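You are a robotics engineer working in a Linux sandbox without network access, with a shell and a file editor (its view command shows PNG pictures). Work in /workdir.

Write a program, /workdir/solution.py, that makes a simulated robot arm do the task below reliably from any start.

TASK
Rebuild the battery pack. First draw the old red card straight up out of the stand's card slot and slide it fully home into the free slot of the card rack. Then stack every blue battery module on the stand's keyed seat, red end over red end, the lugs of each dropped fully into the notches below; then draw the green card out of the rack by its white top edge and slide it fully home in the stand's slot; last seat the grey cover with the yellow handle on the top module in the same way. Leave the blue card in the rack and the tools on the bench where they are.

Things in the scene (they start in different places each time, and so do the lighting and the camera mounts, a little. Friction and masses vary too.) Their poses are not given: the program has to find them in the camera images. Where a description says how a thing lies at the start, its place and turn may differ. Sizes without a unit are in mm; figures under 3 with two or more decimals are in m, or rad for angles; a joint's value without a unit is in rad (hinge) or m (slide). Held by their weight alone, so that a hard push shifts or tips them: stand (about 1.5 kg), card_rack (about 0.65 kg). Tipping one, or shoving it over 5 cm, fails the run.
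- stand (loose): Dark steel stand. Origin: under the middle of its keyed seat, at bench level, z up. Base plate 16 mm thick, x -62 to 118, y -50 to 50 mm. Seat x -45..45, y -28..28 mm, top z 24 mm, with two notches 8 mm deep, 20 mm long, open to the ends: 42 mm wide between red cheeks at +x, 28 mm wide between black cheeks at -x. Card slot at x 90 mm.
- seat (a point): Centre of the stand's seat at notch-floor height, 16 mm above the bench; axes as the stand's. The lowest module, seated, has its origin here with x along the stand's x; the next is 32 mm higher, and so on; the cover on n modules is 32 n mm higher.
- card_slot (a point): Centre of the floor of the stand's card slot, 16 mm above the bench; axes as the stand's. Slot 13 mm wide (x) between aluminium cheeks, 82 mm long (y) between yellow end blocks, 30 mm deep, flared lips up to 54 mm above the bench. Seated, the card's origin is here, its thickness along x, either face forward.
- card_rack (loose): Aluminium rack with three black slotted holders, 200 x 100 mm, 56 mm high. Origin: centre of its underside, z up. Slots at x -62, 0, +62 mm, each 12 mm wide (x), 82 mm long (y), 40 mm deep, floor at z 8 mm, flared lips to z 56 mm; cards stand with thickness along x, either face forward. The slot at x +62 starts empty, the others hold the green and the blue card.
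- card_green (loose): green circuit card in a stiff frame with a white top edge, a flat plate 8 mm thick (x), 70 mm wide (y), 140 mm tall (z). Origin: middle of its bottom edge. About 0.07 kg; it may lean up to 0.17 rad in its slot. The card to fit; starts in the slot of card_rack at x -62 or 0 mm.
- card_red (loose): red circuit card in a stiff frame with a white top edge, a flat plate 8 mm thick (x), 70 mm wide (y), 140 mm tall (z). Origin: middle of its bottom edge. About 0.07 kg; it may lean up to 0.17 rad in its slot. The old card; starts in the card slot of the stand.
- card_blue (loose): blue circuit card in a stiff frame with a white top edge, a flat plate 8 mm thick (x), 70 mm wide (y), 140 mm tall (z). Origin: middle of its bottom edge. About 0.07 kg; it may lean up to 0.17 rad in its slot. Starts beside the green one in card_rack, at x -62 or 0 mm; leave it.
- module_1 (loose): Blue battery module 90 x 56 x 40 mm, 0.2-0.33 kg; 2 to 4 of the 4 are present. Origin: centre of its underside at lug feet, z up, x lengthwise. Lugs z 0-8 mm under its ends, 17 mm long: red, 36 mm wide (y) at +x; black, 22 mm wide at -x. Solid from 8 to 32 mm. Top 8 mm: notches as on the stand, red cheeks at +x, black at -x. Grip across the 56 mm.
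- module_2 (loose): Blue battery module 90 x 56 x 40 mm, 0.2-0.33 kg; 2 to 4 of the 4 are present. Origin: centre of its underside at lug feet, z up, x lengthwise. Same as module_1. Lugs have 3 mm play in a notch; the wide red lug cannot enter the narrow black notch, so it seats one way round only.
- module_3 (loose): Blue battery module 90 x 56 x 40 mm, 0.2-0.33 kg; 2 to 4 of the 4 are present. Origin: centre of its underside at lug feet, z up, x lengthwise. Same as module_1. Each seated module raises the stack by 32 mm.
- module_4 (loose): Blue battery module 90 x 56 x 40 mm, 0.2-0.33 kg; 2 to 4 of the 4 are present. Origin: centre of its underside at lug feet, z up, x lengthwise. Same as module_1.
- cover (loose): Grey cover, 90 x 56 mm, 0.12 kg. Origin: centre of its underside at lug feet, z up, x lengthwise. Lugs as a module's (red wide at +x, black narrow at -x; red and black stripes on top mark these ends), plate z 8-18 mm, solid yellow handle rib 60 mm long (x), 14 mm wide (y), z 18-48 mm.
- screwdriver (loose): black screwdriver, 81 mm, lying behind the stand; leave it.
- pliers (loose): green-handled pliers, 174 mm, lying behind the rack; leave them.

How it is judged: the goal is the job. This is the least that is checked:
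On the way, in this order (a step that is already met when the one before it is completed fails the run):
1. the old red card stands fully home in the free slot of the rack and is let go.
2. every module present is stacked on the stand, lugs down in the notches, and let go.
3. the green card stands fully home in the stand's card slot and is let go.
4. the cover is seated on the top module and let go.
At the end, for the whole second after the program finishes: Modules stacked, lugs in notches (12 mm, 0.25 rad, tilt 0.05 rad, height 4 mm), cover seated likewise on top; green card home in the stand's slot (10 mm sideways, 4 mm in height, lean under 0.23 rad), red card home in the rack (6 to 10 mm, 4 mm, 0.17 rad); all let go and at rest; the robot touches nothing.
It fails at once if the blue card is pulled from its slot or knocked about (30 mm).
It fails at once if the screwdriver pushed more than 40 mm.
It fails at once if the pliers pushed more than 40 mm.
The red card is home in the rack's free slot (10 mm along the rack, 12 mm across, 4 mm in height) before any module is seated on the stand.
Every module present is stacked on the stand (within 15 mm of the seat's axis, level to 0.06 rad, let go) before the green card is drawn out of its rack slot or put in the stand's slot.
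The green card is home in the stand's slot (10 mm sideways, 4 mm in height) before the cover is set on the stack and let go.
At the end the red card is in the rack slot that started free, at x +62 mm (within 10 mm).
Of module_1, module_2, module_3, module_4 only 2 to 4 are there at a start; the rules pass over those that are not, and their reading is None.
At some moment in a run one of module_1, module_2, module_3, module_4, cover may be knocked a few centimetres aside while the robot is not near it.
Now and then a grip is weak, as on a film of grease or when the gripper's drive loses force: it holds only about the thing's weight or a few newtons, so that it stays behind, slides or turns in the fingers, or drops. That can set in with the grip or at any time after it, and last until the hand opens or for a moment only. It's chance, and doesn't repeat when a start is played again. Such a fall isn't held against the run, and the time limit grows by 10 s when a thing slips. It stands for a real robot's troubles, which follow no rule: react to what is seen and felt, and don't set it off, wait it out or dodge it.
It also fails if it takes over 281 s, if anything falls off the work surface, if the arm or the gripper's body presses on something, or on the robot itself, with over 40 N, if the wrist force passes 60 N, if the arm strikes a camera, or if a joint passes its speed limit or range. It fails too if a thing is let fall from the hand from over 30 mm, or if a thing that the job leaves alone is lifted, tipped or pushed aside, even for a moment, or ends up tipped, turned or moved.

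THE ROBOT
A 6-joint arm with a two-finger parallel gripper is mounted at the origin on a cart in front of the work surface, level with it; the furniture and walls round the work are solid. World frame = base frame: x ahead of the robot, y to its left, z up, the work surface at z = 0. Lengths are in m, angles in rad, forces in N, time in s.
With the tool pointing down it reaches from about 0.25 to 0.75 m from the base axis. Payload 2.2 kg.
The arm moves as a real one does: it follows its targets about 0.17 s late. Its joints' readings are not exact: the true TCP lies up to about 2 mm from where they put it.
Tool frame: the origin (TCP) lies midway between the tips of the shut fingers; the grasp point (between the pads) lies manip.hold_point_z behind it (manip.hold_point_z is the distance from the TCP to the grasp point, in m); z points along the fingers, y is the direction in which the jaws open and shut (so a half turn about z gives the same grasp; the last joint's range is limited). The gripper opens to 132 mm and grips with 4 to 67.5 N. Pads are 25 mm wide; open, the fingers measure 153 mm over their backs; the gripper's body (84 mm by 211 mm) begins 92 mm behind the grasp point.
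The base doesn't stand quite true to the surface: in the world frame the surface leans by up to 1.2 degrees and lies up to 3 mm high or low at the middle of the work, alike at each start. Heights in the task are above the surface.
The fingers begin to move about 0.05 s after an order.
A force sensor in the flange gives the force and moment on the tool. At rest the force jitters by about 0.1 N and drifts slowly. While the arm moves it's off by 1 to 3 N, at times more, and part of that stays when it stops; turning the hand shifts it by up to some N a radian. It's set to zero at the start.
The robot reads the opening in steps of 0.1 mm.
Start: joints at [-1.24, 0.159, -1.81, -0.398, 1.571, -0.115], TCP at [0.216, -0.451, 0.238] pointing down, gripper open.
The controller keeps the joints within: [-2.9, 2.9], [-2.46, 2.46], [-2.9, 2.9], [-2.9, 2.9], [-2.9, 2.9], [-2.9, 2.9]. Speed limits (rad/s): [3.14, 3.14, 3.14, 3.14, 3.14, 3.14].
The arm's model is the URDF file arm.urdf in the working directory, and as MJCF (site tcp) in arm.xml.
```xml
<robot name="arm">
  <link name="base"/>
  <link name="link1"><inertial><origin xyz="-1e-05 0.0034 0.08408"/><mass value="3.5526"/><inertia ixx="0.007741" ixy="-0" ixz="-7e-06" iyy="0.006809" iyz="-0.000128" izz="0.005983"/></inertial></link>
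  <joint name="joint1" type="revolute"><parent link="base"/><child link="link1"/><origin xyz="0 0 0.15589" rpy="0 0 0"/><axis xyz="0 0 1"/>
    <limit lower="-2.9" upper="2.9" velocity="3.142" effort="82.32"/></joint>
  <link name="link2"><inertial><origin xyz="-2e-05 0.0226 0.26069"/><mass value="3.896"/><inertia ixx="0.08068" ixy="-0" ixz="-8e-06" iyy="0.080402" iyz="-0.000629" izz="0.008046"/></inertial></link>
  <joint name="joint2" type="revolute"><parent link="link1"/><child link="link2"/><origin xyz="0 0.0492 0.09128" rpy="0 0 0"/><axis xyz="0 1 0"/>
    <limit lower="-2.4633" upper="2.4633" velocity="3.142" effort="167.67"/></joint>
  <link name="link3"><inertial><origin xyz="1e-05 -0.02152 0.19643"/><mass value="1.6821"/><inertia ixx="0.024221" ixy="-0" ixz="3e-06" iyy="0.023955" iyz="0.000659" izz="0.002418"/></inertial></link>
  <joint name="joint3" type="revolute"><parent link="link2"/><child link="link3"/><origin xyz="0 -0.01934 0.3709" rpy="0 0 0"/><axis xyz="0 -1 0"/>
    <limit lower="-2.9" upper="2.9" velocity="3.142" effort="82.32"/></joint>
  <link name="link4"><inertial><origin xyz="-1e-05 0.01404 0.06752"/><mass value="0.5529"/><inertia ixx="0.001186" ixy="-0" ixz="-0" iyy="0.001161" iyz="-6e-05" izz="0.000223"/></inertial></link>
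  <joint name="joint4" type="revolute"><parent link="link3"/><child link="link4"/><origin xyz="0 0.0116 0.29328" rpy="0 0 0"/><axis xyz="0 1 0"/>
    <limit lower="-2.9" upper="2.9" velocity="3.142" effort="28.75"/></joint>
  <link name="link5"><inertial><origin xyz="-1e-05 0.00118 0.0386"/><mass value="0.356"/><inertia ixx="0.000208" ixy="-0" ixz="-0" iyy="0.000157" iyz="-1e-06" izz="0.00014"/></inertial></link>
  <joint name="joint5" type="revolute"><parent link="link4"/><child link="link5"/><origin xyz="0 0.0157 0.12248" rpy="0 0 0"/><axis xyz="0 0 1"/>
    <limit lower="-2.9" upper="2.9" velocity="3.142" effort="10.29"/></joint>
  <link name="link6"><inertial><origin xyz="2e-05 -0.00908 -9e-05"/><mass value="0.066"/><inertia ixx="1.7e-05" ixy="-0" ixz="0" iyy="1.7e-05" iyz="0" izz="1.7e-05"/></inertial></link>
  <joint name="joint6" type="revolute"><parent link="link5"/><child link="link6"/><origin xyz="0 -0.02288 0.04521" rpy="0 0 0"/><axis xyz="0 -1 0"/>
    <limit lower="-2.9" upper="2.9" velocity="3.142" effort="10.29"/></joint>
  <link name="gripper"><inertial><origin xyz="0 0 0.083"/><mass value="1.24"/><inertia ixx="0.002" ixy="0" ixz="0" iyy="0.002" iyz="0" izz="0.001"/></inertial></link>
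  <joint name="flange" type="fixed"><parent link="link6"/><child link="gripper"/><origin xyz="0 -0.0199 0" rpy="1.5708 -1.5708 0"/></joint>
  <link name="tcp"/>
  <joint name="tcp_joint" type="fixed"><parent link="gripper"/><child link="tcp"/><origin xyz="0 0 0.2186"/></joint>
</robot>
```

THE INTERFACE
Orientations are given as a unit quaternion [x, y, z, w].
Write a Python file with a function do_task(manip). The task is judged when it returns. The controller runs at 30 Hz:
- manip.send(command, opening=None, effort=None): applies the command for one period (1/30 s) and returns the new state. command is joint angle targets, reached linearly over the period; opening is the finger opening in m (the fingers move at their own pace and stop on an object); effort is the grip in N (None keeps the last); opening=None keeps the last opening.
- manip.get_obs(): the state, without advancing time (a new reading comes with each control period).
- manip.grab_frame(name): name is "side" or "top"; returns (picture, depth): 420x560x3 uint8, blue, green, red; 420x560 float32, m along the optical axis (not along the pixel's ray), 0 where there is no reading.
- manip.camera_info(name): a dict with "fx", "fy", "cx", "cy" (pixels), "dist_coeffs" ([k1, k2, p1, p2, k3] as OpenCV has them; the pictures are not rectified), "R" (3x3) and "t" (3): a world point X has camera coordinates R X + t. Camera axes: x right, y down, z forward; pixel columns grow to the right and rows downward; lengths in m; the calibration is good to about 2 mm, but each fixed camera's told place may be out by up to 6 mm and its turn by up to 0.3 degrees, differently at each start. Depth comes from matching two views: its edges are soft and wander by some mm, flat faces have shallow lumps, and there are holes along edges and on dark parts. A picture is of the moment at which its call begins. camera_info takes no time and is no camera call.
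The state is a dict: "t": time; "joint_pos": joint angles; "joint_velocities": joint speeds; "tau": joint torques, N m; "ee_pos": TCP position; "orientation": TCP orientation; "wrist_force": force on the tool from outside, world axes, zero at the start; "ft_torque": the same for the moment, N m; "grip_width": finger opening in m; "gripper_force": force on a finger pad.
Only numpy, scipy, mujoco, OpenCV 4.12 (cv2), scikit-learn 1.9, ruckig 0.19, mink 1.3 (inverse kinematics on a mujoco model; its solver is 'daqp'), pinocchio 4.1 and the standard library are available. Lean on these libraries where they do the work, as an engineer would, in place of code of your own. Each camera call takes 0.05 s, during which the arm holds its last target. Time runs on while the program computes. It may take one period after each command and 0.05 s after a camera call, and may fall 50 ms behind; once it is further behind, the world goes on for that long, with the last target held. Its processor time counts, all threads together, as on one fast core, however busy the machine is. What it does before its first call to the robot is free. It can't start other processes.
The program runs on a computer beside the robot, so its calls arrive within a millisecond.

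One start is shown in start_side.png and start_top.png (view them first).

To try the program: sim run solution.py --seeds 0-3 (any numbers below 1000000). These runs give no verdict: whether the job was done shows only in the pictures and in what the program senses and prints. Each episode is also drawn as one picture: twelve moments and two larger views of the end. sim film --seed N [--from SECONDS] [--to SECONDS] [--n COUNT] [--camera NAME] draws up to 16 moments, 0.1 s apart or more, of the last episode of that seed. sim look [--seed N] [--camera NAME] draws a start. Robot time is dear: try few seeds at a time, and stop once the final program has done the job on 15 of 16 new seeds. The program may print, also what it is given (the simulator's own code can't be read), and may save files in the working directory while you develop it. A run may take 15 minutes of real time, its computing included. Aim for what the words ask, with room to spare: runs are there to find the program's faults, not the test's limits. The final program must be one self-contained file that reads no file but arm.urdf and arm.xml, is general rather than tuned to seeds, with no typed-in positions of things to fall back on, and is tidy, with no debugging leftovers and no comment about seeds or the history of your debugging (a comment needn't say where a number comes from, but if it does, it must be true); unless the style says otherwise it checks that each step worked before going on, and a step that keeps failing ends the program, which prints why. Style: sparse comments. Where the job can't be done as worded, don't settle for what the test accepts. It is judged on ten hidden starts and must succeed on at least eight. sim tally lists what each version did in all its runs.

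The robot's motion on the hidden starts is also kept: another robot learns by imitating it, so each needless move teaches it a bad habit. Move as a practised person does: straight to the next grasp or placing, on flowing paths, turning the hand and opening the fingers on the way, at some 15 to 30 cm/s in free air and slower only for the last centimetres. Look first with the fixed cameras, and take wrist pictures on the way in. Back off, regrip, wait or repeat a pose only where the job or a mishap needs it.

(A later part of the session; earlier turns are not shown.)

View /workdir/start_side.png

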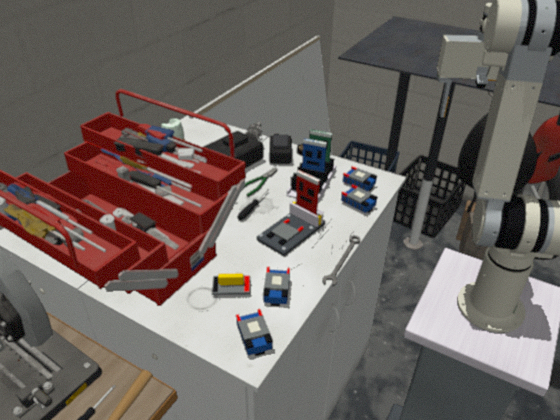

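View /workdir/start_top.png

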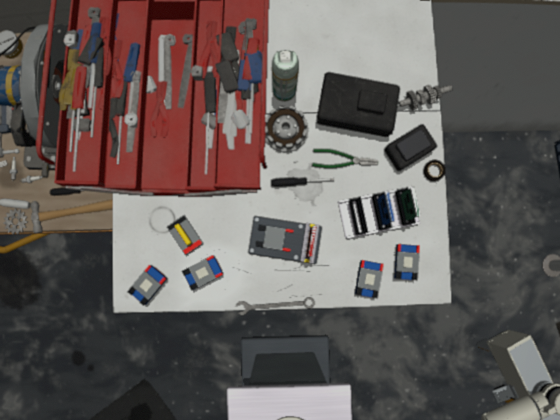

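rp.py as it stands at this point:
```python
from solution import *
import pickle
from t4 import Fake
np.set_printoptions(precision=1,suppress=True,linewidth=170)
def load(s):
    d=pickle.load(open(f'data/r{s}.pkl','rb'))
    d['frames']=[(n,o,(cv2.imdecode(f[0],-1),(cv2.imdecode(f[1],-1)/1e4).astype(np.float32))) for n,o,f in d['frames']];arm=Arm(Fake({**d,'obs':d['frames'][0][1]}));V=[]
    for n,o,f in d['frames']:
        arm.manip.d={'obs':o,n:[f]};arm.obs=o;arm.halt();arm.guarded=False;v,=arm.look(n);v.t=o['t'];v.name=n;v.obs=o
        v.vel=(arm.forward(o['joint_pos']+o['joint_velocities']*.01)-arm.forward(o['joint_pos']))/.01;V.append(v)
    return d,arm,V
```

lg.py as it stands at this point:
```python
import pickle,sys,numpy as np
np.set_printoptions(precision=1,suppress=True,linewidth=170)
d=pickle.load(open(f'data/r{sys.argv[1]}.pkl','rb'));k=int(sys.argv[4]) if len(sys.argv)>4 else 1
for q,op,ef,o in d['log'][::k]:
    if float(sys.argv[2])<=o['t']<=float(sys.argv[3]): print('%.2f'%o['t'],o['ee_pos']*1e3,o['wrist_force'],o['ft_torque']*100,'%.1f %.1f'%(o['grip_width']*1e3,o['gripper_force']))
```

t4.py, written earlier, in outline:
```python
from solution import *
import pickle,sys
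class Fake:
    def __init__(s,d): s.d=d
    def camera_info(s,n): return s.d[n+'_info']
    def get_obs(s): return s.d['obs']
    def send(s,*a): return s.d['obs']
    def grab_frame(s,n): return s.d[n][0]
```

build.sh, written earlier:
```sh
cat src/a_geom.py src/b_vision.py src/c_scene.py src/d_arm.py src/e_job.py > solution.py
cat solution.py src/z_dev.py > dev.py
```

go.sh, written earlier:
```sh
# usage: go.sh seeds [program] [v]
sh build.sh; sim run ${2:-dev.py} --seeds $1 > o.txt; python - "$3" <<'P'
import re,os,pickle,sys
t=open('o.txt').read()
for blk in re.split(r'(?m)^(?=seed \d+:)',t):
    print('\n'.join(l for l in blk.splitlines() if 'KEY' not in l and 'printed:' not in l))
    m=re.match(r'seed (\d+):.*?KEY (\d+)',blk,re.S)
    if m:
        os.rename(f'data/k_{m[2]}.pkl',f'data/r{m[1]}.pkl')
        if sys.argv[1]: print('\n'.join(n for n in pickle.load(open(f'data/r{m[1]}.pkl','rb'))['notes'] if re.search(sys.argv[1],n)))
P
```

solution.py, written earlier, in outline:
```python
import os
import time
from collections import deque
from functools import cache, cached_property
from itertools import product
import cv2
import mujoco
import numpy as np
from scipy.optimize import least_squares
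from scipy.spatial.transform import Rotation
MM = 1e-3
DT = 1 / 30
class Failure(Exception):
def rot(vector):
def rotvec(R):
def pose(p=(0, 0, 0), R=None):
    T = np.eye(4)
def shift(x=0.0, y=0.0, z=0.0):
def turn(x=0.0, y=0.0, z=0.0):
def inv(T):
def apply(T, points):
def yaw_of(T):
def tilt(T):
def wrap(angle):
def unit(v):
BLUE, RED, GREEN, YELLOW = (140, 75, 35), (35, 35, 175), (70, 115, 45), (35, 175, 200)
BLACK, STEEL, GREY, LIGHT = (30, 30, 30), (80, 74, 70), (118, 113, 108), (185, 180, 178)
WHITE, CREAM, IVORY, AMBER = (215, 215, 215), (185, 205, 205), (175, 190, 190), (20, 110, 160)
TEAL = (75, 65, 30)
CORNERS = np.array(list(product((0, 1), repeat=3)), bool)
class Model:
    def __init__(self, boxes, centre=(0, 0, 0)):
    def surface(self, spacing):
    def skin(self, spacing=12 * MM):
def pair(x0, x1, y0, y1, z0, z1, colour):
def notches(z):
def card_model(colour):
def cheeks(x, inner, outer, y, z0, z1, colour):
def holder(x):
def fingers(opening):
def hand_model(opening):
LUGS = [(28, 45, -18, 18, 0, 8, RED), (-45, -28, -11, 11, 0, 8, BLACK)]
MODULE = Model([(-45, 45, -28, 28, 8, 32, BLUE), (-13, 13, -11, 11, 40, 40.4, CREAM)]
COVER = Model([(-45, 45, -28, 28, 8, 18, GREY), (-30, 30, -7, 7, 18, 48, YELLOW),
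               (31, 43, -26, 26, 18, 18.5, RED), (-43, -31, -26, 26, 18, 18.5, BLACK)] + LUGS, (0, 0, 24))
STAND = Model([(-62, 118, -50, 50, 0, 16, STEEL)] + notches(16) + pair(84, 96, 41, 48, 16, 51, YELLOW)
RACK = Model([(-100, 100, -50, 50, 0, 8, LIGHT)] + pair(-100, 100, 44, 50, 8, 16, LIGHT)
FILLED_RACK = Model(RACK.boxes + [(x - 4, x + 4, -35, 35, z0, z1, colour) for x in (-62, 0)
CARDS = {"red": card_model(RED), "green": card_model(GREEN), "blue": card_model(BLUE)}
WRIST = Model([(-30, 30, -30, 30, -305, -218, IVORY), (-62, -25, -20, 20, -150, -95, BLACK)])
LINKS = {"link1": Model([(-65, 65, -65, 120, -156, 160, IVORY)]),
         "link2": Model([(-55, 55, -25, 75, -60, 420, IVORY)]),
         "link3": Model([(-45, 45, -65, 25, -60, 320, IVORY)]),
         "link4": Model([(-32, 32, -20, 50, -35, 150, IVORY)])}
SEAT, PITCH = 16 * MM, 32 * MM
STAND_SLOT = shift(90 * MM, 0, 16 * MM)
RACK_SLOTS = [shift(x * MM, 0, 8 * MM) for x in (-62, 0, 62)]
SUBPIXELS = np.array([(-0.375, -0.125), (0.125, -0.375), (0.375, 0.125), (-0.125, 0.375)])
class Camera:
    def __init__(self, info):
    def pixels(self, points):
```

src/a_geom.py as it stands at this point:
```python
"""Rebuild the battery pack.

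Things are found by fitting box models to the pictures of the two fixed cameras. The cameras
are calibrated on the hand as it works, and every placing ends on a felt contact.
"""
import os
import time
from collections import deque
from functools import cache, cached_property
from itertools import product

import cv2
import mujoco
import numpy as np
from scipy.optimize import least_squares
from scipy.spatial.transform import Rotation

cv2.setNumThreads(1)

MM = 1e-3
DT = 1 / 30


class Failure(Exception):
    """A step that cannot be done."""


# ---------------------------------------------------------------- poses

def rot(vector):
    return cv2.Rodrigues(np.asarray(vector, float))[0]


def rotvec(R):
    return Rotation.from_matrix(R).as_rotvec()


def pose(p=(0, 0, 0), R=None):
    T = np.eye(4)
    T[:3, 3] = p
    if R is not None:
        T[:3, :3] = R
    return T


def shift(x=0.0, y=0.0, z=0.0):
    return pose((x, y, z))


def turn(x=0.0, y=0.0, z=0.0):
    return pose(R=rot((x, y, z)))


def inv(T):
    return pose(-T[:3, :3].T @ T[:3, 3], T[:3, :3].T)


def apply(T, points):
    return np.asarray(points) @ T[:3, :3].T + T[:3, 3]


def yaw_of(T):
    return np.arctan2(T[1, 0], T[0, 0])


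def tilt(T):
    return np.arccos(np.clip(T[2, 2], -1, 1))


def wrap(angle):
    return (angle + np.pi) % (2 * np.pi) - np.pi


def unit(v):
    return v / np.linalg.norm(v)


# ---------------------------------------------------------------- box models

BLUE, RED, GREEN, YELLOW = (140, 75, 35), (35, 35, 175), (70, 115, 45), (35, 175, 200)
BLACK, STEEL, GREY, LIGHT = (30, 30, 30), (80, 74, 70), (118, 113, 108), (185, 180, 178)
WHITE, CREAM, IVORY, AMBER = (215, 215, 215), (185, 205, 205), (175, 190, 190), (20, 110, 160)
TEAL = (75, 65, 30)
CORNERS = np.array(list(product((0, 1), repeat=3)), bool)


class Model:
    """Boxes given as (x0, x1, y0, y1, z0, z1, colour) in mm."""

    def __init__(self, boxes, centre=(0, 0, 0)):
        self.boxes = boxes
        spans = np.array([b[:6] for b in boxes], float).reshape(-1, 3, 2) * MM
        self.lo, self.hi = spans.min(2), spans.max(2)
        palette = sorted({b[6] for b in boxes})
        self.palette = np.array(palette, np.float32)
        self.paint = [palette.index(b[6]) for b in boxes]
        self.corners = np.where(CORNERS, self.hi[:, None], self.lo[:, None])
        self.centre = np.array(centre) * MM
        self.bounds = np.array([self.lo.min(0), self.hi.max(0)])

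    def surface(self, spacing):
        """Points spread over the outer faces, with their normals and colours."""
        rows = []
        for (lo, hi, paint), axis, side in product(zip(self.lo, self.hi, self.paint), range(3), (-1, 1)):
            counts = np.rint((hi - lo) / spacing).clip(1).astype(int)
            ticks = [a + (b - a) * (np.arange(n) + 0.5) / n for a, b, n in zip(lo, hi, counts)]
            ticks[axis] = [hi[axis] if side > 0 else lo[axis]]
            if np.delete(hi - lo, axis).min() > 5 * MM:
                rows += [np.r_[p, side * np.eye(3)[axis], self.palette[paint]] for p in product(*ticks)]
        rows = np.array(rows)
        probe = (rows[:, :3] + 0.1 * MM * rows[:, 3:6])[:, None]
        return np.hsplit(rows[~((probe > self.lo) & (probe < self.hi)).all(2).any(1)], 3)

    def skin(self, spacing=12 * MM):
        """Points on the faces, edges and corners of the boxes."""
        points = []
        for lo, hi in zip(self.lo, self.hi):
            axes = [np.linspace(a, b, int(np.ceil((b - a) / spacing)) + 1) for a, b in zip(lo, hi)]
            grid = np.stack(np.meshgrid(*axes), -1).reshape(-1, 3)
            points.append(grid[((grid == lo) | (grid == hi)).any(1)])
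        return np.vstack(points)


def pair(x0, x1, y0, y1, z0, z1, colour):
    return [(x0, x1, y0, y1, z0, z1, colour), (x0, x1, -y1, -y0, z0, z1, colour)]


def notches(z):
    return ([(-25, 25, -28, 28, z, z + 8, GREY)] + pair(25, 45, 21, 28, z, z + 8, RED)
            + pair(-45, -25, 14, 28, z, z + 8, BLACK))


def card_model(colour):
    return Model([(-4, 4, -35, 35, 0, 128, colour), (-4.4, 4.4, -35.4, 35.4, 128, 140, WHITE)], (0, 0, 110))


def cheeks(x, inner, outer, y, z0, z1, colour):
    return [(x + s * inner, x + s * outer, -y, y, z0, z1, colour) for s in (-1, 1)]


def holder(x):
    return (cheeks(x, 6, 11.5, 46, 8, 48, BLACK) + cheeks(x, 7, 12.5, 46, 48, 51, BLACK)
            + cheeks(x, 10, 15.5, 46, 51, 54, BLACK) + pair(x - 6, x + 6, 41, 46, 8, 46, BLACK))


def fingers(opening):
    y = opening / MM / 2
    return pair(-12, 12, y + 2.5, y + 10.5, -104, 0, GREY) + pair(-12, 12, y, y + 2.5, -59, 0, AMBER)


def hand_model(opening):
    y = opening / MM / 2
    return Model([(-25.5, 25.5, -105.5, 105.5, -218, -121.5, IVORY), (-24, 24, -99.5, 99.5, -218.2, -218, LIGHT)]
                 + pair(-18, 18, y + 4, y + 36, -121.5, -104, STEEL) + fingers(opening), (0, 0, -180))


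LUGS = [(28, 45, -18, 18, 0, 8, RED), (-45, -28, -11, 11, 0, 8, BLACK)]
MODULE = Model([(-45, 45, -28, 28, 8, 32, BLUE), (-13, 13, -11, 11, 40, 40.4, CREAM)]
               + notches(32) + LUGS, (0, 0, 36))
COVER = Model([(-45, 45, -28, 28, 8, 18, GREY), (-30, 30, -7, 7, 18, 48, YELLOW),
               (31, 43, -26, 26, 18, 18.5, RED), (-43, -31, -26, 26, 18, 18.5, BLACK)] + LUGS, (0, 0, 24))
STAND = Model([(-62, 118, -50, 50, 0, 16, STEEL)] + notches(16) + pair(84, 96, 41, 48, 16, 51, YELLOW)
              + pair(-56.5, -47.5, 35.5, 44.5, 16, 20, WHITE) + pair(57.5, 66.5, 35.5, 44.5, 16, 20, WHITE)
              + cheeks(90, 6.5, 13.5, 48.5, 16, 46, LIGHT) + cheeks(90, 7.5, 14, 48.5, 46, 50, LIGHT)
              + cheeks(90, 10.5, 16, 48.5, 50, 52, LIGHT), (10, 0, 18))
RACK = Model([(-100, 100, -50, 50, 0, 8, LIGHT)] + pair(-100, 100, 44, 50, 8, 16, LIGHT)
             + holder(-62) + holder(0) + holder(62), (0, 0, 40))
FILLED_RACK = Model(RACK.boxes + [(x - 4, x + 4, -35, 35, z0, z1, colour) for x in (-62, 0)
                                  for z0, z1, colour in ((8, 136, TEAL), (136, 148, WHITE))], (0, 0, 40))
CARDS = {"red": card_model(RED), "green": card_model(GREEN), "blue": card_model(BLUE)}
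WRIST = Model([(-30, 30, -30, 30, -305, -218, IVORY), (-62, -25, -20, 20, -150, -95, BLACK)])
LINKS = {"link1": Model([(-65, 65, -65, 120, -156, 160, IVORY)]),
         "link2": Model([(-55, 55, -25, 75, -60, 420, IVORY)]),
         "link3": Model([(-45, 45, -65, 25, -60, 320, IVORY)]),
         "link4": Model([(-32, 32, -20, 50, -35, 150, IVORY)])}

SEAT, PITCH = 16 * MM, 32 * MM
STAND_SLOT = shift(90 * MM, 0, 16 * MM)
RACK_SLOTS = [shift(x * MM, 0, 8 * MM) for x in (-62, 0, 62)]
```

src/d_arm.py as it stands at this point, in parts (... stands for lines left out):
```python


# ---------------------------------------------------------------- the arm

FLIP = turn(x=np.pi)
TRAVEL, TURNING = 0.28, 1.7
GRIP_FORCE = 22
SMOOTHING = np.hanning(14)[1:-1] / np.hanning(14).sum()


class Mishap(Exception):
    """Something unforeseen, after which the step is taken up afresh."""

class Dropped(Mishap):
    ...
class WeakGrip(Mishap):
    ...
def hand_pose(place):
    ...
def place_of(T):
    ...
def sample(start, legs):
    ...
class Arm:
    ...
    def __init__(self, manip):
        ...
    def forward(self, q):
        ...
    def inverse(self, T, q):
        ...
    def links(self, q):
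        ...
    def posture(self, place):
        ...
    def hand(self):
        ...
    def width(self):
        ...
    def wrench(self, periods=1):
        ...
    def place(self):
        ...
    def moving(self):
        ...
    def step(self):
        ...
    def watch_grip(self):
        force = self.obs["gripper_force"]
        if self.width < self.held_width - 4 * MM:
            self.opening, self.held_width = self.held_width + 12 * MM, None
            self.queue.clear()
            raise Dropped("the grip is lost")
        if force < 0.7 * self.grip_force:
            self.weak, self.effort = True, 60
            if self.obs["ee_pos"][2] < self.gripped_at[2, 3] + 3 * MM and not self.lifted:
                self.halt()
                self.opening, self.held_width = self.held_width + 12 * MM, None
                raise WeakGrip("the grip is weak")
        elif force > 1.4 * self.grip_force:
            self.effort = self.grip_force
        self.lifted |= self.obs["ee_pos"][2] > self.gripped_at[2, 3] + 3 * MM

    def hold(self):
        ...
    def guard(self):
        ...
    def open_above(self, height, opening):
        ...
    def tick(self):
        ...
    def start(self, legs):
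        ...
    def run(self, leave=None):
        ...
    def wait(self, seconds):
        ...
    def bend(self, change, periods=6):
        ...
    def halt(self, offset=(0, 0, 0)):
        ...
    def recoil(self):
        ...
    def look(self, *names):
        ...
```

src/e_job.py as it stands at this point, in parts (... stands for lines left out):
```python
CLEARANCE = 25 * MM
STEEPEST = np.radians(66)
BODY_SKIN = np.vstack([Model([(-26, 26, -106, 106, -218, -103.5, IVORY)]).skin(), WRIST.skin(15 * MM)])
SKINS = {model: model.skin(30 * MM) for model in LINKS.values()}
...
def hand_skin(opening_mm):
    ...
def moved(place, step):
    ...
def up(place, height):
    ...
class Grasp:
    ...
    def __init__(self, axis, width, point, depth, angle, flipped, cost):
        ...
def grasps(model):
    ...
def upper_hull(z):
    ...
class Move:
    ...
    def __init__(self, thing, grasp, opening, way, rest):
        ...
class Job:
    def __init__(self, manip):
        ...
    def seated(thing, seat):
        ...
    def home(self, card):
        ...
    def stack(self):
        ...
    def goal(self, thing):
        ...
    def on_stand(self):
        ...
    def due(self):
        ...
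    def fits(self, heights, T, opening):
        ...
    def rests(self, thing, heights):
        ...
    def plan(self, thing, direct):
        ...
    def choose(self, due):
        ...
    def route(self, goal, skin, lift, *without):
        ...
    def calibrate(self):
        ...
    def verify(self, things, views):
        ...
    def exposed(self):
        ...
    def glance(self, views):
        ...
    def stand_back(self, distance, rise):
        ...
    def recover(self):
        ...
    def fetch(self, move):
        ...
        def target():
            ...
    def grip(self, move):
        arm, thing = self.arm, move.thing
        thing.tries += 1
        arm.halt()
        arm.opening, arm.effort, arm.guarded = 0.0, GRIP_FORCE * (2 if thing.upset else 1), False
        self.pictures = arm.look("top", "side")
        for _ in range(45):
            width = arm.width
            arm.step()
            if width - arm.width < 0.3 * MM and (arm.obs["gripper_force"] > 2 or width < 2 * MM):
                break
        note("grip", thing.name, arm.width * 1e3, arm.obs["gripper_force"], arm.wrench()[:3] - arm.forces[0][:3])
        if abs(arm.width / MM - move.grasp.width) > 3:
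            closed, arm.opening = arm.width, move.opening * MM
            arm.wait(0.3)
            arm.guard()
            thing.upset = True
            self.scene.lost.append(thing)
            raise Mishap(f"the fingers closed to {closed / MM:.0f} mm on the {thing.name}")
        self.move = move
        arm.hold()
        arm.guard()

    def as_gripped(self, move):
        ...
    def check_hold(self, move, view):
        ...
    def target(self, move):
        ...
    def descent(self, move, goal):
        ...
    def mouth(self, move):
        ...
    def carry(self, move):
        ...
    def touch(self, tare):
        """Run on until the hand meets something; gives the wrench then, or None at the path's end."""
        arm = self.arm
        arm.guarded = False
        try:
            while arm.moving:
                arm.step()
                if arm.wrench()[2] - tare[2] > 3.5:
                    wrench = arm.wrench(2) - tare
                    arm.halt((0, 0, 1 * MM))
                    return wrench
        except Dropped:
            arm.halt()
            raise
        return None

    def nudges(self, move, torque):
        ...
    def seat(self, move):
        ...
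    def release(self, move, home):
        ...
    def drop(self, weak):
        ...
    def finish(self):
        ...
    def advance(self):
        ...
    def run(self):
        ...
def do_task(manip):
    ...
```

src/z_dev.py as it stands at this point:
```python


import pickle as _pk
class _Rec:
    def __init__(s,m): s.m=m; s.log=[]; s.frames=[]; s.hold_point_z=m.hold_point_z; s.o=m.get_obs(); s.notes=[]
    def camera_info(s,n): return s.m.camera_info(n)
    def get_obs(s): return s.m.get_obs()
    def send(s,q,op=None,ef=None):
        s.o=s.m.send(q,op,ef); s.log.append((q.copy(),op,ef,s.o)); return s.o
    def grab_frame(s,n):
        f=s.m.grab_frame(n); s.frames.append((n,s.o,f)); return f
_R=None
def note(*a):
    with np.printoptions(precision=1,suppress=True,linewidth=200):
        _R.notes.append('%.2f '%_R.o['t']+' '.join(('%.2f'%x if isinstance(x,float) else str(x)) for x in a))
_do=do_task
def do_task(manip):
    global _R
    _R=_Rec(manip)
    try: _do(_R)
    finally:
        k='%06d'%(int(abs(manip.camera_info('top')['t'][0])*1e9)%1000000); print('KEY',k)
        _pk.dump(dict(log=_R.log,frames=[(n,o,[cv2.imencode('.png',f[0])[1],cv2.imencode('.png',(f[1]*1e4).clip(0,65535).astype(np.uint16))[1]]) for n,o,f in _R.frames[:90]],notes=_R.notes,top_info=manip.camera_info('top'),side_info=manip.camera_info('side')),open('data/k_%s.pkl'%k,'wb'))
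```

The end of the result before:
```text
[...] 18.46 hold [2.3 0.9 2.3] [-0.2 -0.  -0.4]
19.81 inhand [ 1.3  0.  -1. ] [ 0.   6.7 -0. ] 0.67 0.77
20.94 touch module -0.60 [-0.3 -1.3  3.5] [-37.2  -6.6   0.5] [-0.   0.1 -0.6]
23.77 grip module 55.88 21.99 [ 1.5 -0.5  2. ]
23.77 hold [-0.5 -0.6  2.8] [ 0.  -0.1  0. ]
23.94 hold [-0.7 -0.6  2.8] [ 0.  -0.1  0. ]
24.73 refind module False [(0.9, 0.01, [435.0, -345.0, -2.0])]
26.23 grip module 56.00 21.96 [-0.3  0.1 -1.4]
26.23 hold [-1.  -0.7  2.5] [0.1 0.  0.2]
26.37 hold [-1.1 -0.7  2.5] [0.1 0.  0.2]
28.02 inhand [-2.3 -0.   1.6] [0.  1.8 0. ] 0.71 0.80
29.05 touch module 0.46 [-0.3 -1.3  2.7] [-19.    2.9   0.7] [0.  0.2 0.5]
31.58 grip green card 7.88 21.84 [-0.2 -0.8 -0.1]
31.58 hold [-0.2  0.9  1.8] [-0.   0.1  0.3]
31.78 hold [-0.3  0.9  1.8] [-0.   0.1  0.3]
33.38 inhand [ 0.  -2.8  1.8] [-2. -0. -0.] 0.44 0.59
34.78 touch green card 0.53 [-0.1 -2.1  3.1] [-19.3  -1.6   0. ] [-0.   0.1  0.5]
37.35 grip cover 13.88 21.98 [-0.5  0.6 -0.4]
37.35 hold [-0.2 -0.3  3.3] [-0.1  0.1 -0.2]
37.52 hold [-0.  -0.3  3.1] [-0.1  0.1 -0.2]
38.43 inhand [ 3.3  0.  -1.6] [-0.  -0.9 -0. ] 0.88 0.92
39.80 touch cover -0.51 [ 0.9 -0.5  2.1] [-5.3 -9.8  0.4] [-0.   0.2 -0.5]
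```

```bash
cd /workdir; cat > t11.py <<'E'
from rp import *
ims=[]
for seed,ts in ((6,(10.47,28.13)),(5,(9.96,14.88)),(7,(19.81,33.38)),(4,(26.47,))):
    d,arm,V=load(seed);sc=Scene(V[:2],lambda:0)
    for v in V[2:12]: sc.calibrate([v])
    for t in ts:
        v=max((v for v in V if v.name=='side' and v.t<=t+.01),key=lambda v:v.t);card=v.obs['grip_width']<.01
        c=v.camera.pixels(apply(v.hand,(0,0,.04*card))).astype(int)
        im=cv2.resize(v.picture[c[1]-35:c[1]+35,c[0]-35:c[0]+35],None,fx=7,fy=7,interpolation=cv2.INTER_CUBIC);ims.append(im)
        print(seed,v.t,v.obs['gripper_force'])
ims.append(ims[0]*0);cv2.imwrite('a.png',np.vstack([np.hstack(ims[:4]),np.hstack(ims[4:])]))
E
python t11.py; python lg.py 6 9.2 12.3 3; python lg.py 7 23.7 24.3
```

View /workdir/a.png

```text
6 10.125 21.99760392308235
6 28.05 21.98396645486355
5 9.6083 21.99831649661064
5 14.7917 21.99127547442913
7 19.4583 21.980191657785326
7 33.0667 21.921893656253815
4 26.15 21.9821834564209
9.29 [ 429.8 -115.4   14.1] [-7.5 -6.5 -2.6] [-57.3  62.  -29.7] 55.9 22.0
9.39 [ 429.5 -115.2   14.8] [-7.  -5.9 -3.3] [-50.   58.2 -28.8] 55.9 22.0
9.49 [ 429.5 -115.2   15.7] [-6.9 -5.4 -3.6] [-48.   55.4 -27.4] 55.9 22.0
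9.59 [ 428.8 -114.8   18.1] [-6.4 -4.8 -4. ] [-45.5  53.7 -25.6] 55.9 22.0
9.69 [ 427.2 -113.8   26.5] [-7.9 -4.5 -4.8] [-40.9  62.7 -25.4] 55.9 22.0
9.79 [ 429.3 -111.3   43. ] [-8.  -5.8 -3.3] [-55.9  66.3 -28.4] 55.9 22.0
9.89 [ 436.5 -102.4   62.7] [-8.3 -5.  -3. ] [-52.6  59.8 -28.1] 55.9 22.0
9.99 [447.2 -87.   79.5] [-8.2 -5.5 -2.9] [-49.3  54.2 -27.6] 55.9 22.0
10.09 [459.7 -67.2  90.9] [-8.4 -5.4 -1.6] [-50.4  52.6 -31.1] 55.9 22.0
10.24 [479.2 -35.6 101.4] [-6.3 -6.1 -1.9] [-48.1  36.9 -31.9] 55.9 22.0
10.34 [489.7 -18.  107.2] [-8.2 -7.1 -3.2] [-61.9  51.3 -31.8] 55.9 22.0
10.44 [502.5   2.7 112. ] [-7.4 -6.8 -4.2] [-59.8  44.6 -32.1] 55.9 22.0
10.54 [516.4  24.6 116.4] [-5.7 -5.7 -3.1] [-52.9  34.3 -31.3] 55.9 22.0
10.64 [528.2  43.5 118.2] [-6.4 -7.9 -2.1] [-48.7  24.5 -35.3] 55.9 22.0
10.74 [534.6  54.9 116.1] [-6.4 -6.6 -3.2] [-53.   27.1 -34. ] 55.9 22.0
10.84 [536.4  62.2 111.9] [-5.6 -6.9 -1.6] [-62.4  21.4 -33.5] 55.9 22.0
10.94 [539.3  67.6 105.6] [-6.8 -6.8 -0.6] [-62.   26.3 -33. ] 55.9 22.0
11.04 [540.5  68.6  91.9] [-6.5 -7.1 -1.6] [-83.9  29.8 -28.8] 55.9 22.0
11.14 [539.   68.8  76.4] [-5.6 -7.1 -4. ] [-93.8  34.1 -23.9] 55.9 22.0
11.24 [538.8  68.9  67. ] [-6.8 -7.2 -3.2] [-93.3  32.6 -26.6] 55.9 22.0
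11.34 [539.1  68.5  61.8] [-6.5 -6.8 -2.6] [-91.5  33.5 -26.3] 55.9 22.0
11.44 [539.1  67.9  58.1] [-6.6 -6.7 -3. ] [-90.3  34.6 -24.7] 55.9 22.0
11.54 [539.   67.4  55.1] [-6.3 -6.6 -2.7] [-90.2  34.4 -25.1] 55.9 22.0
11.64 [538.9  67.1  52.2] [-6.4 -7.1 -2.9] [-90.9  34.6 -27.2] 55.9 22.0
11.74 [538.9  66.9  49.4] [-6.3 -6.6 -2.6] [-89.8  33.8 -25.6] 55.9 22.0
11.84 [538.8  66.8  46.7] [-6.1 -6.8 -3.1] [-89.4  34.8 -25.6] 55.9 22.0
11.94 [538.8  66.7  44.2] [-6.7 -7.1 -2.9] [-89.9  35.6 -25.3] 55.9 22.0
12.04 [538.8  66.7  41.7] [-6.8 -6.4 -2.7] [-88.7  35.2 -25.4] 55.9 22.0
12.14 [538.9  66.7  39.6] [-6.8 -7.1 -3.2] [-87.   37.2 -26.1] 55.9 22.0
12.29 [539.4  66.8  38.6] [-6.5 -7.5 -0.2] [-68.8  30.7 -28.5] 63.5 0.0
23.74 [ 437.3 -348.3   13.1] [-3.9  1.4  1.7] [ 1.3 42.   6.8] 55.9 22.0
23.77 [ 437.3 -348.3   13.1] [-2.9  1.3  1.5] [ 5.8 10.7  6.7] 55.9 22.0
23.81 [ 437.3 -348.3   13.1] [-2.8  1.4  1.6] [12.4  7.2  6. ] 55.9 22.0
23.84 [ 437.2 -348.3   13.1] [-2.8  0.8 -1.3] [-4.4 -2.6  3.6] 55.9 22.0
23.88 [ 437.  -348.1   13.1] [-2.8  1.2 -2.3] [1.5 1.3 3.5] 55.9 22.0
23.91 [ 436.8 -347.9   13.1] [-3.8  0.8 -2.2] [-8.1  9.7  6.3] 55.9 21.9
23.94 [ 436.7 -347.8   13.5] [-3.3  1.2 -2.7] [-6.4  6.   5.4] 55.9 16.9
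23.98 [ 436.7 -347.8   14.1] [-3.5  1.  -2.5] [-10.1   5.2   5.4] 55.9 15.8
24.01 [ 436.6 -347.6   15.1] [-3.9  0.9 -3. ] [-8.9  5.8  5.1] 55.9 15.6
24.04 [ 436.3 -347.4   16.5] [-3.9  0.4 -3.3] [-11.5   5.2   4.1] 55.9 15.5
24.07 [ 436.  -347.1   18.7] [-2.8  0.4 -3.6] [-8.8  4.1  4.7] 55.9 15.5
24.11 [ 435.6 -346.7   21.7] [-3.4  1.1 -3.1] [-8.5  5.2  6. ] 55.9 15.5
24.14 [ 435.3 -346.4   25.6] [-3.6  0.4 -3.3] [-8.9  5.8  4.8] 55.9 15.5
24.18 [ 435.  -346.1   30.5] [-3.   0.6 -2.2] [-6.6  5.1  4.1] 55.9 15.5
24.21 [ 435.1 -345.6   36.2] [-4.4 -0.1 -2.4] [-15.   17.4   5. ] 55.6 15.5
24.24 [ 436.1 -344.5   42.6] [-3.6 -0.7  1.5] [-9.5  5.9  4.9] 43.5 0.0
24.27 [ 437.2 -342.1   48.9] [-3.1  0.5  0.8] [-8.  10.5  4.5] 24.8 0.0
```

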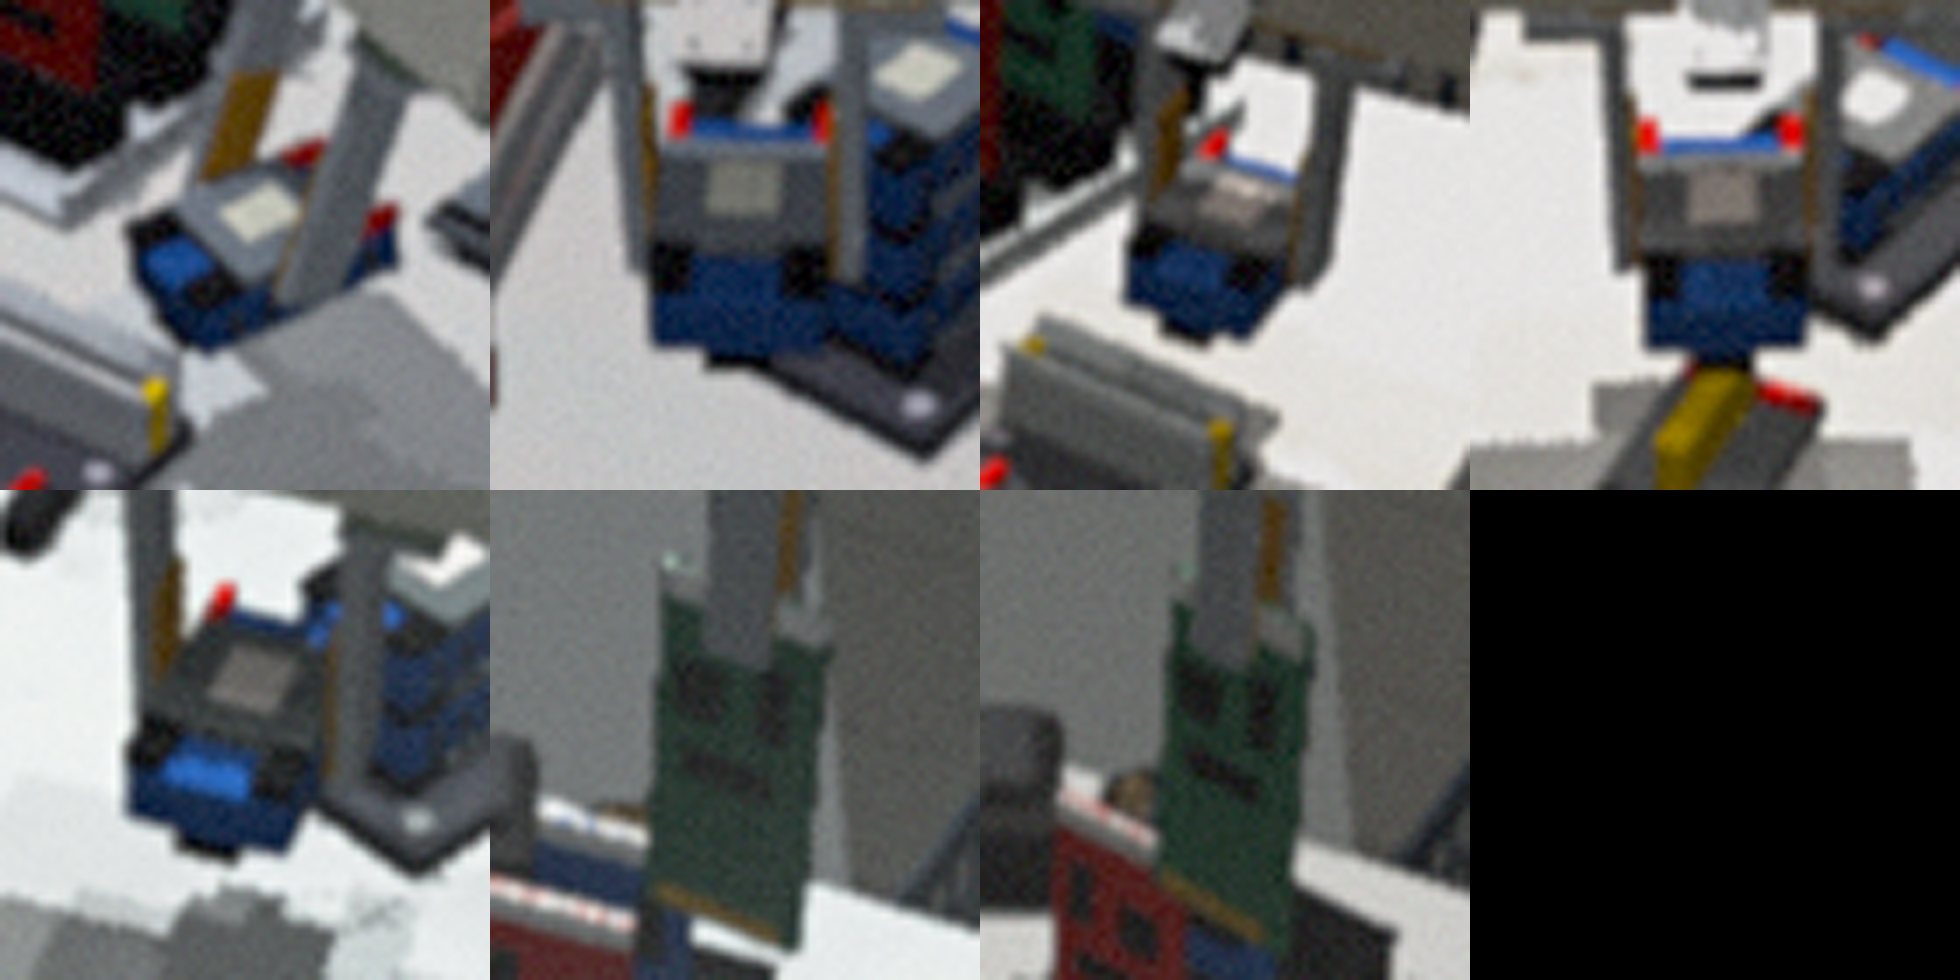

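```bash
cd /workdir; cat > t12.py <<'E'
from solution import *
import pickle
from t4 import Fake
f=5;y,z=np.meshgrid(np.arange(-50,50,1/f),np.arange(150,-10,-1/f));A={'red':[],'green':[]}
for s in range(12):
    arm=Arm(Fake(pickle.load(open(f'data/s{s}.pkl','rb'))));vs=arm.look('top','side');sc=Scene(vs,lambda:0)
    for k,T,x in(('red',sc.red.T,-4),('green',sc.green.T,4)):
        if k=='green' and (inv(sc.rack.T)@T)[0,3]<-.03: continue
        A[k].append(cv2.remap(vs[1].picture,vs[1].camera.pixels(apply(T,np.dstack([y*0+x,y,z])*MM)).astype(np.float32),None,cv2.INTER_CUBIC))
    print(s,[round(float(likeness(sc.patches(c,vs),c.T)),2) for c in(sc.red,sc.green,sc.blue)],[round(float(tilt(inv(sc.bench)@c.T)),3) for c in(sc.red,sc.green,sc.blue)])
ims=[]
for k in A:
    im=np.clip(np.mean(A[k],0)*1.6,0,255).astype(np.uint8)
    for a in range(-50,50,10):
        for b in range(0,150,10): cv2.circle(im,((a+50)*f,(150-b)*f),3 if a==0 or b==100 else 1,(255,255,0),-1)
    ims.append(im)
cv2.imwrite('a.png',np.hstack(ims))
E
OMP_NUM_THREADS=1 python t12.py
```

View /workdir/a.png

```text
0 [0.88, 0.87, 0.92] [0.0, 0.003, 0.003]
1 [0.86, 0.89, 0.86] [0.005, 0.001, 0.005]
2 [0.91, 0.88, 0.92] [0.004, 0.003, 0.006]
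3 [0.84, 0.86, 0.9] [0.011, 0.004, 0.002]
4 [0.77, 0.89, 0.87] [0.006, 0.0, 0.001]
5 [0.78, 0.87, 0.85] [0.007, 0.001, 0.004]
6 [0.81, 0.83, 0.87] [0.001, 0.0, 0.003]
7 [0.81, 0.87, 0.78] [0.004, 0.003, 0.0]
8 [0.84, 0.85, 0.85] [0.008, 0.0, 0.0]
9 [0.78, 0.82, 0.88] [0.009, 0.011, 0.0]
10 [0.8, 0.91, 0.89] [0.011, 0.01, 0.005]
11 [0.82, 0.87, 0.84] [0.007, 0.002, 0.0]
```

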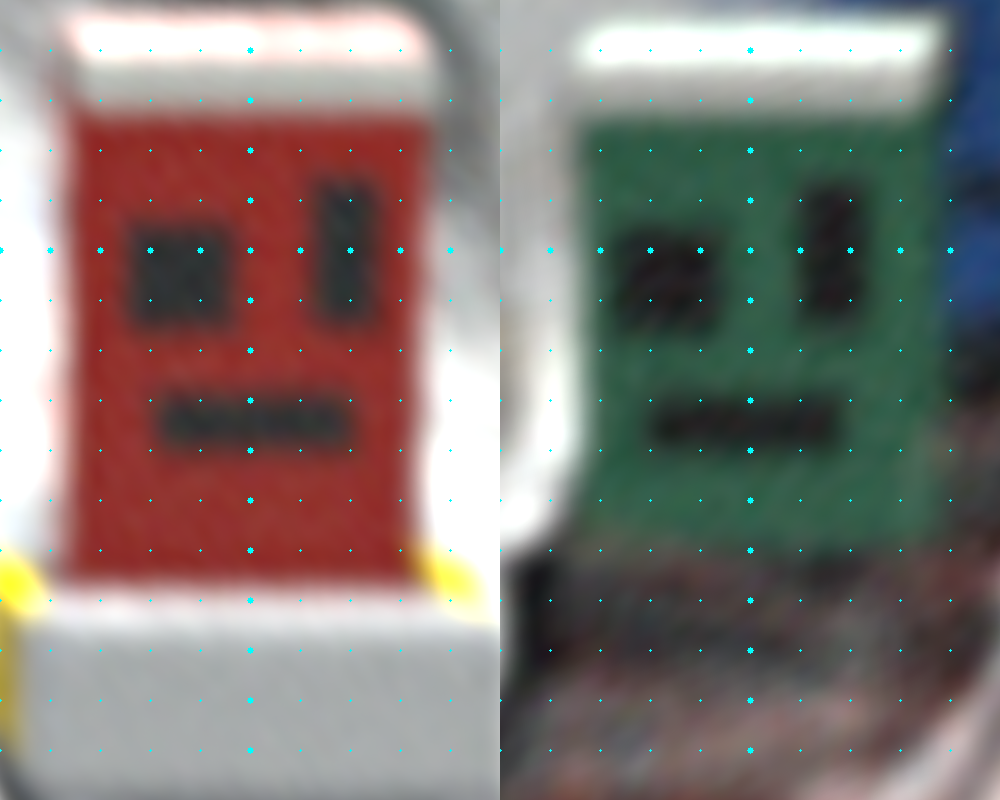

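```bash
cd /workdir; cat > ed.py <<'E'
def sub(s,a,b):
    assert s.count(a)>=1,a
    return s.replace(a,b)
def between(s,a,b,new):
    i=s.index(a);j=s.index(b,i);return s[:i]+new+s[j:]
E
python - <<'E'
from ed import *
s=open('src/a_geom.py').read()
s=between(s,"def card_model","def cheeks",'''def card_model(colour):
    return Model([(-4, 4, -35, 35, 0, 127, colour), (-4.4, 4.4, -35.4, 35.4, 127, 140, WHITE),
                  (-4.2, 4.2, -19, 19, 60, 71, BLACK), (-4.2, 4.2, -30, 30, 2, 9, AMBER)]
                 + pair(-4.2, 4.2, 11, 25, 85, 107, BLACK), (0, 0, 110))


''')
open('src/a_geom.py','w').write(s)
s=open('src/d_arm.py').read()
s=sub(s,"force < 0.7 * self.grip_force","force < 0.82 * self.grip_force")
s=sub(s,"GRIP_FORCE = 22","GRIP_FORCE = 26")
open('src/d_arm.py','w').write(s)
s=open('src/e_job.py').read()
s=sub(s,'''        arm.halt()
        arm.opening, arm.effort, arm.guarded = 0.0, GRIP_FORCE * (2 if thing.upset else 1), False
        self.pictures = arm.look("top", "side")
''','''        self.pictures = arm.look("top")
        arm.opening, arm.effort, arm.guarded = 0.0, GRIP_FORCE * (1.6 if thing.upset else 1), False
        self.pictures += arm.look("side")
''')
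s=sub(s,'''        self.move = move
        arm.hold()''','''        self.move = move
        arm.halt()
        arm.hold()''')
open('src/e_job.py','w').write(s)
s=open('src/z_dev.py').read()
s=sub(s,'''        s.o=s.m.send(q,op,ef);''','''        op=s.inject(op)
        s.o=s.m.send(q,op,ef);''')
s=sub(s,'''    def grab_frame''','''    job=None; until=0; done=(); plan=None
    def inject(s,op):
        if not INJECT or s.job is None: return op
        if s.plan is None:
            s.rng=np.random.default_rng(int(abs(s.m.camera_info('top')['t'][0])*1e9)%1000000+INJECT_SEED); s.plan={}
            sc=s.job.scene; T={'red':sc.red,'green':sc.green,'cover':sc.cover,'module':sc.modules[s.rng.integers(len(sc.modules))],'module2':sc.modules[0]}
            for k in INJECT: s.plan[T[k]]=s.rng.uniform(.55,1.5)
        mv=s.job.move; a=s.job.arm
        if mv and a.held_width and mv.thing in s.plan:
            s.plan[mv.thing]-=DT
            if s.plan[mv.thing]<0:
                del s.plan[mv.thing]; s.until=s.o['t']+.35; s.w=a.held_width+.002; note('INJECT',mv.thing.name,s.o['ee_pos']*1e3)
        return s.w if s.o['t']<s.until else op
    def grab_frame''')
s=sub(s,"_R=None\n","_R=None\nINJECT=[];INJECT_SEED=0\n_run=Job.run\ndef _r(self): _R.job=self; _run(self)\nJob.run=_r\n")
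s=s.replace("_R.frames[:90]","_R.frames[:100]")
open('src/z_dev.py','w').write(s)
E
cat > inj.sh <<'E'
# inj.sh seeds "list" injseed pattern
sh build.sh; sed "s/^INJECT=\[\];INJECT_SEED=0/INJECT='$2'.split();INJECT_SEED=$3/" dev.py > inj.py; sh go.sh $1 inj.py "$4"
E
sh inj.sh 8-10 "module red green cover" 0 '^\S+ (touch|refind|INJECT|plan)'
```

```text

seed 8: ran (10.05 s, 1.55 s of it while the program computed)
  peaks (forces smoothed over 0.04 s; joint_speed as a share of its limit): {'wrist_N': 4.64, 'joint_speed': 0.31}
    4.3 s: the grip is weak
    6.5 s: the grip is lost
    Stopped: there is no room to grasp the red card
0.12 plan red card 8 0 34 [516.4 -23.9 133.5 231.4 -12.4   1. ] False
6.03 INJECT red card [ 563.1 -100.1  199.7]
8.04 refind red card True [(0.14, 0.05, [598.0, -161.0, 59.0]), (1.0, 1.57, [639.0, 43.0, 5.0]), (1.0, 1.57, [639.0, 43.0, 5.0]), (0.82, 1.57, [625.0, -94.0, 5.0])]
seed 9: ran (32.95 s, 3.27 s of it while the program computed)
  peaks (forces smoothed over 0.04 s; joint_speed as a share of its limit): {'wrist_N': 5.62, 'joint_speed': 0.64}
    6.0 s: the grip is lost
    16.9 s: the grip is lost
    21.5 s: the grip is weak
    28.9 s: the grip is lost
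    Stopped: there is no room to grasp the green card
0.12 plan red card 8 0 36 [500.8 -53.3 130.5 221.6  -7.4   5.6] False
5.53 INJECT red card [ 557.4 -228.7  184.7]
7.54 refind red card True [(0.66, 0.13, [562.0, -227.0, 44.0]), (0.91, 0.12, [567.0, -237.0, 8.0]), (0.91, 0.13, [567.0, -237.0, 8.0])]
7.54 refind green card True [(0.87, 0.05, [573.0, -300.0, 8.0]), (0.93, 0.02, [572.0, -300.0, 8.0]), (0.9, 0.04, [572.0, -300.0, 8.0]), (0.3, 3.03, [569.0, -303.0, 147.0])]
7.54 plan module 56 0 80 [ 434.4 -313.7   10.9  439.7   -6.3   -8.5] False
13.12 touch module 1.26 [ 1.  -1.5  3.2] [-12.4  16.8   1.7] [0.1 0.3 1.3]
13.23 plan module 56 0 80 [  452.3   343.5     7.2 -1209.8    -8.4     7.3] False
16.45 INJECT module [458.2 286.6  58.6]
18.65 refind module True [(0.96, 0.01, [454.0, 237.0, -3.0]), (0.22, 0.09, [471.0, 158.0, 72.0]), (0.96, 0.01, [454.0, 237.0, -3.0]), (0.66, 0.01, [454.0, 237.0, -3.0])]
18.65 plan module 56 0 80 [  454.2   236.7     8.5 -1231.7    -7.3     7.8] False
24.38 touch module -0.32 [0.9 0.  2.5] [-17.7  -4.2  -2. ] [ 0.1  0.2 -0.3]
24.50 plan green card 8 0 40 [ 573.7 -302.7  125.1  138.3   -9.2   26.9] False
28.32 INJECT green card [ 557.6 -250.6  281.6]
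30.67 refind green card True [(-0.18, 0.08, [522.0, -137.0, 110.0]), (0.91, 1.28, [516.0, -200.0, 10.0]), (0.91, 1.29, [516.0, -200.0, 10.0])]
seed 10: ran (26.48 s, 2.87 s of it while the program computed)
  peaks (forces smoothed over 0.04 s; joint_speed as a share of its limit): {'wrist_N': 6.85, 'joint_speed': 0.38}
    6.1 s: the grip is lost
    22.7 s: the grip is lost
    Stopped: there is no room to grasp the module
seed 8 drawn, picture: /workdir/pics/film_39_8.png
seed 9 drawn, picture: /workdir/pics/film_39_9.png
seed 10 drawn, picture: /workdir/pics/film_39_10.png
3 run
0.12 plan red card 8 0 36 [ 537.   -91.4  130.9 -278.8  -14.7   14. ] False
5.56 INJECT red card [ 585.9 -239.   180.1]
7.58 refind red card True [(0.2, 0.08, [587.0, -258.0, 42.0]), (0.92, 0.1, [583.0, -249.0, 8.0]), (0.92, 0.1, [583.0, -249.0, 8.0])]
7.58 refind blue card True [(0.95, 0.01, [596.0, -309.0, 8.0]), (0.95, 0.01, [597.0, -309.0, 8.0]), (0.95, 0.01, [597.0, -309.0, 8.0])]
7.58 plan module 56 0 80 [ 431.1 -234.4    9.4  261.9  -14.1   -5.8] False
12.82 touch module -0.36 [-0.9 -0.1  5. ] [-30.3  -4.4   0.6] [-0.3  1.2 -0.4]
12.94 plan module 56 0 80 [ 534.2  249.     9.6 1201.6   -3.3  -15.4] False
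18.01 touch module -0.13 [ 1.  -0.3  4.4] [-32.9 -15.6  -4.7] [-0.1  0.7 -0.1]
18.12 plan module 56 0 80 [417.  355.5   7.9 317.  -13.9  -6.9] False
18.64 refind module False [(0.94, 0.02, [464.0, 345.0, -3.0]), (-0.25, 0.02, [423.0, 353.0, -4.0])]
18.77 plan module 56 0 80 [463.5 345.    8.8 412.  -13.3  -8.2] False
22.24 INJECT module [522.2 129.3 117.1]
24.24 refind module True [(-0.04, 0.07, [557.0, 24.0, 120.0]), (0.95, 1.56, [560.0, 121.0, 44.0]), (0.61, 1.56, [560.0, 121.0, 44.0])]
```

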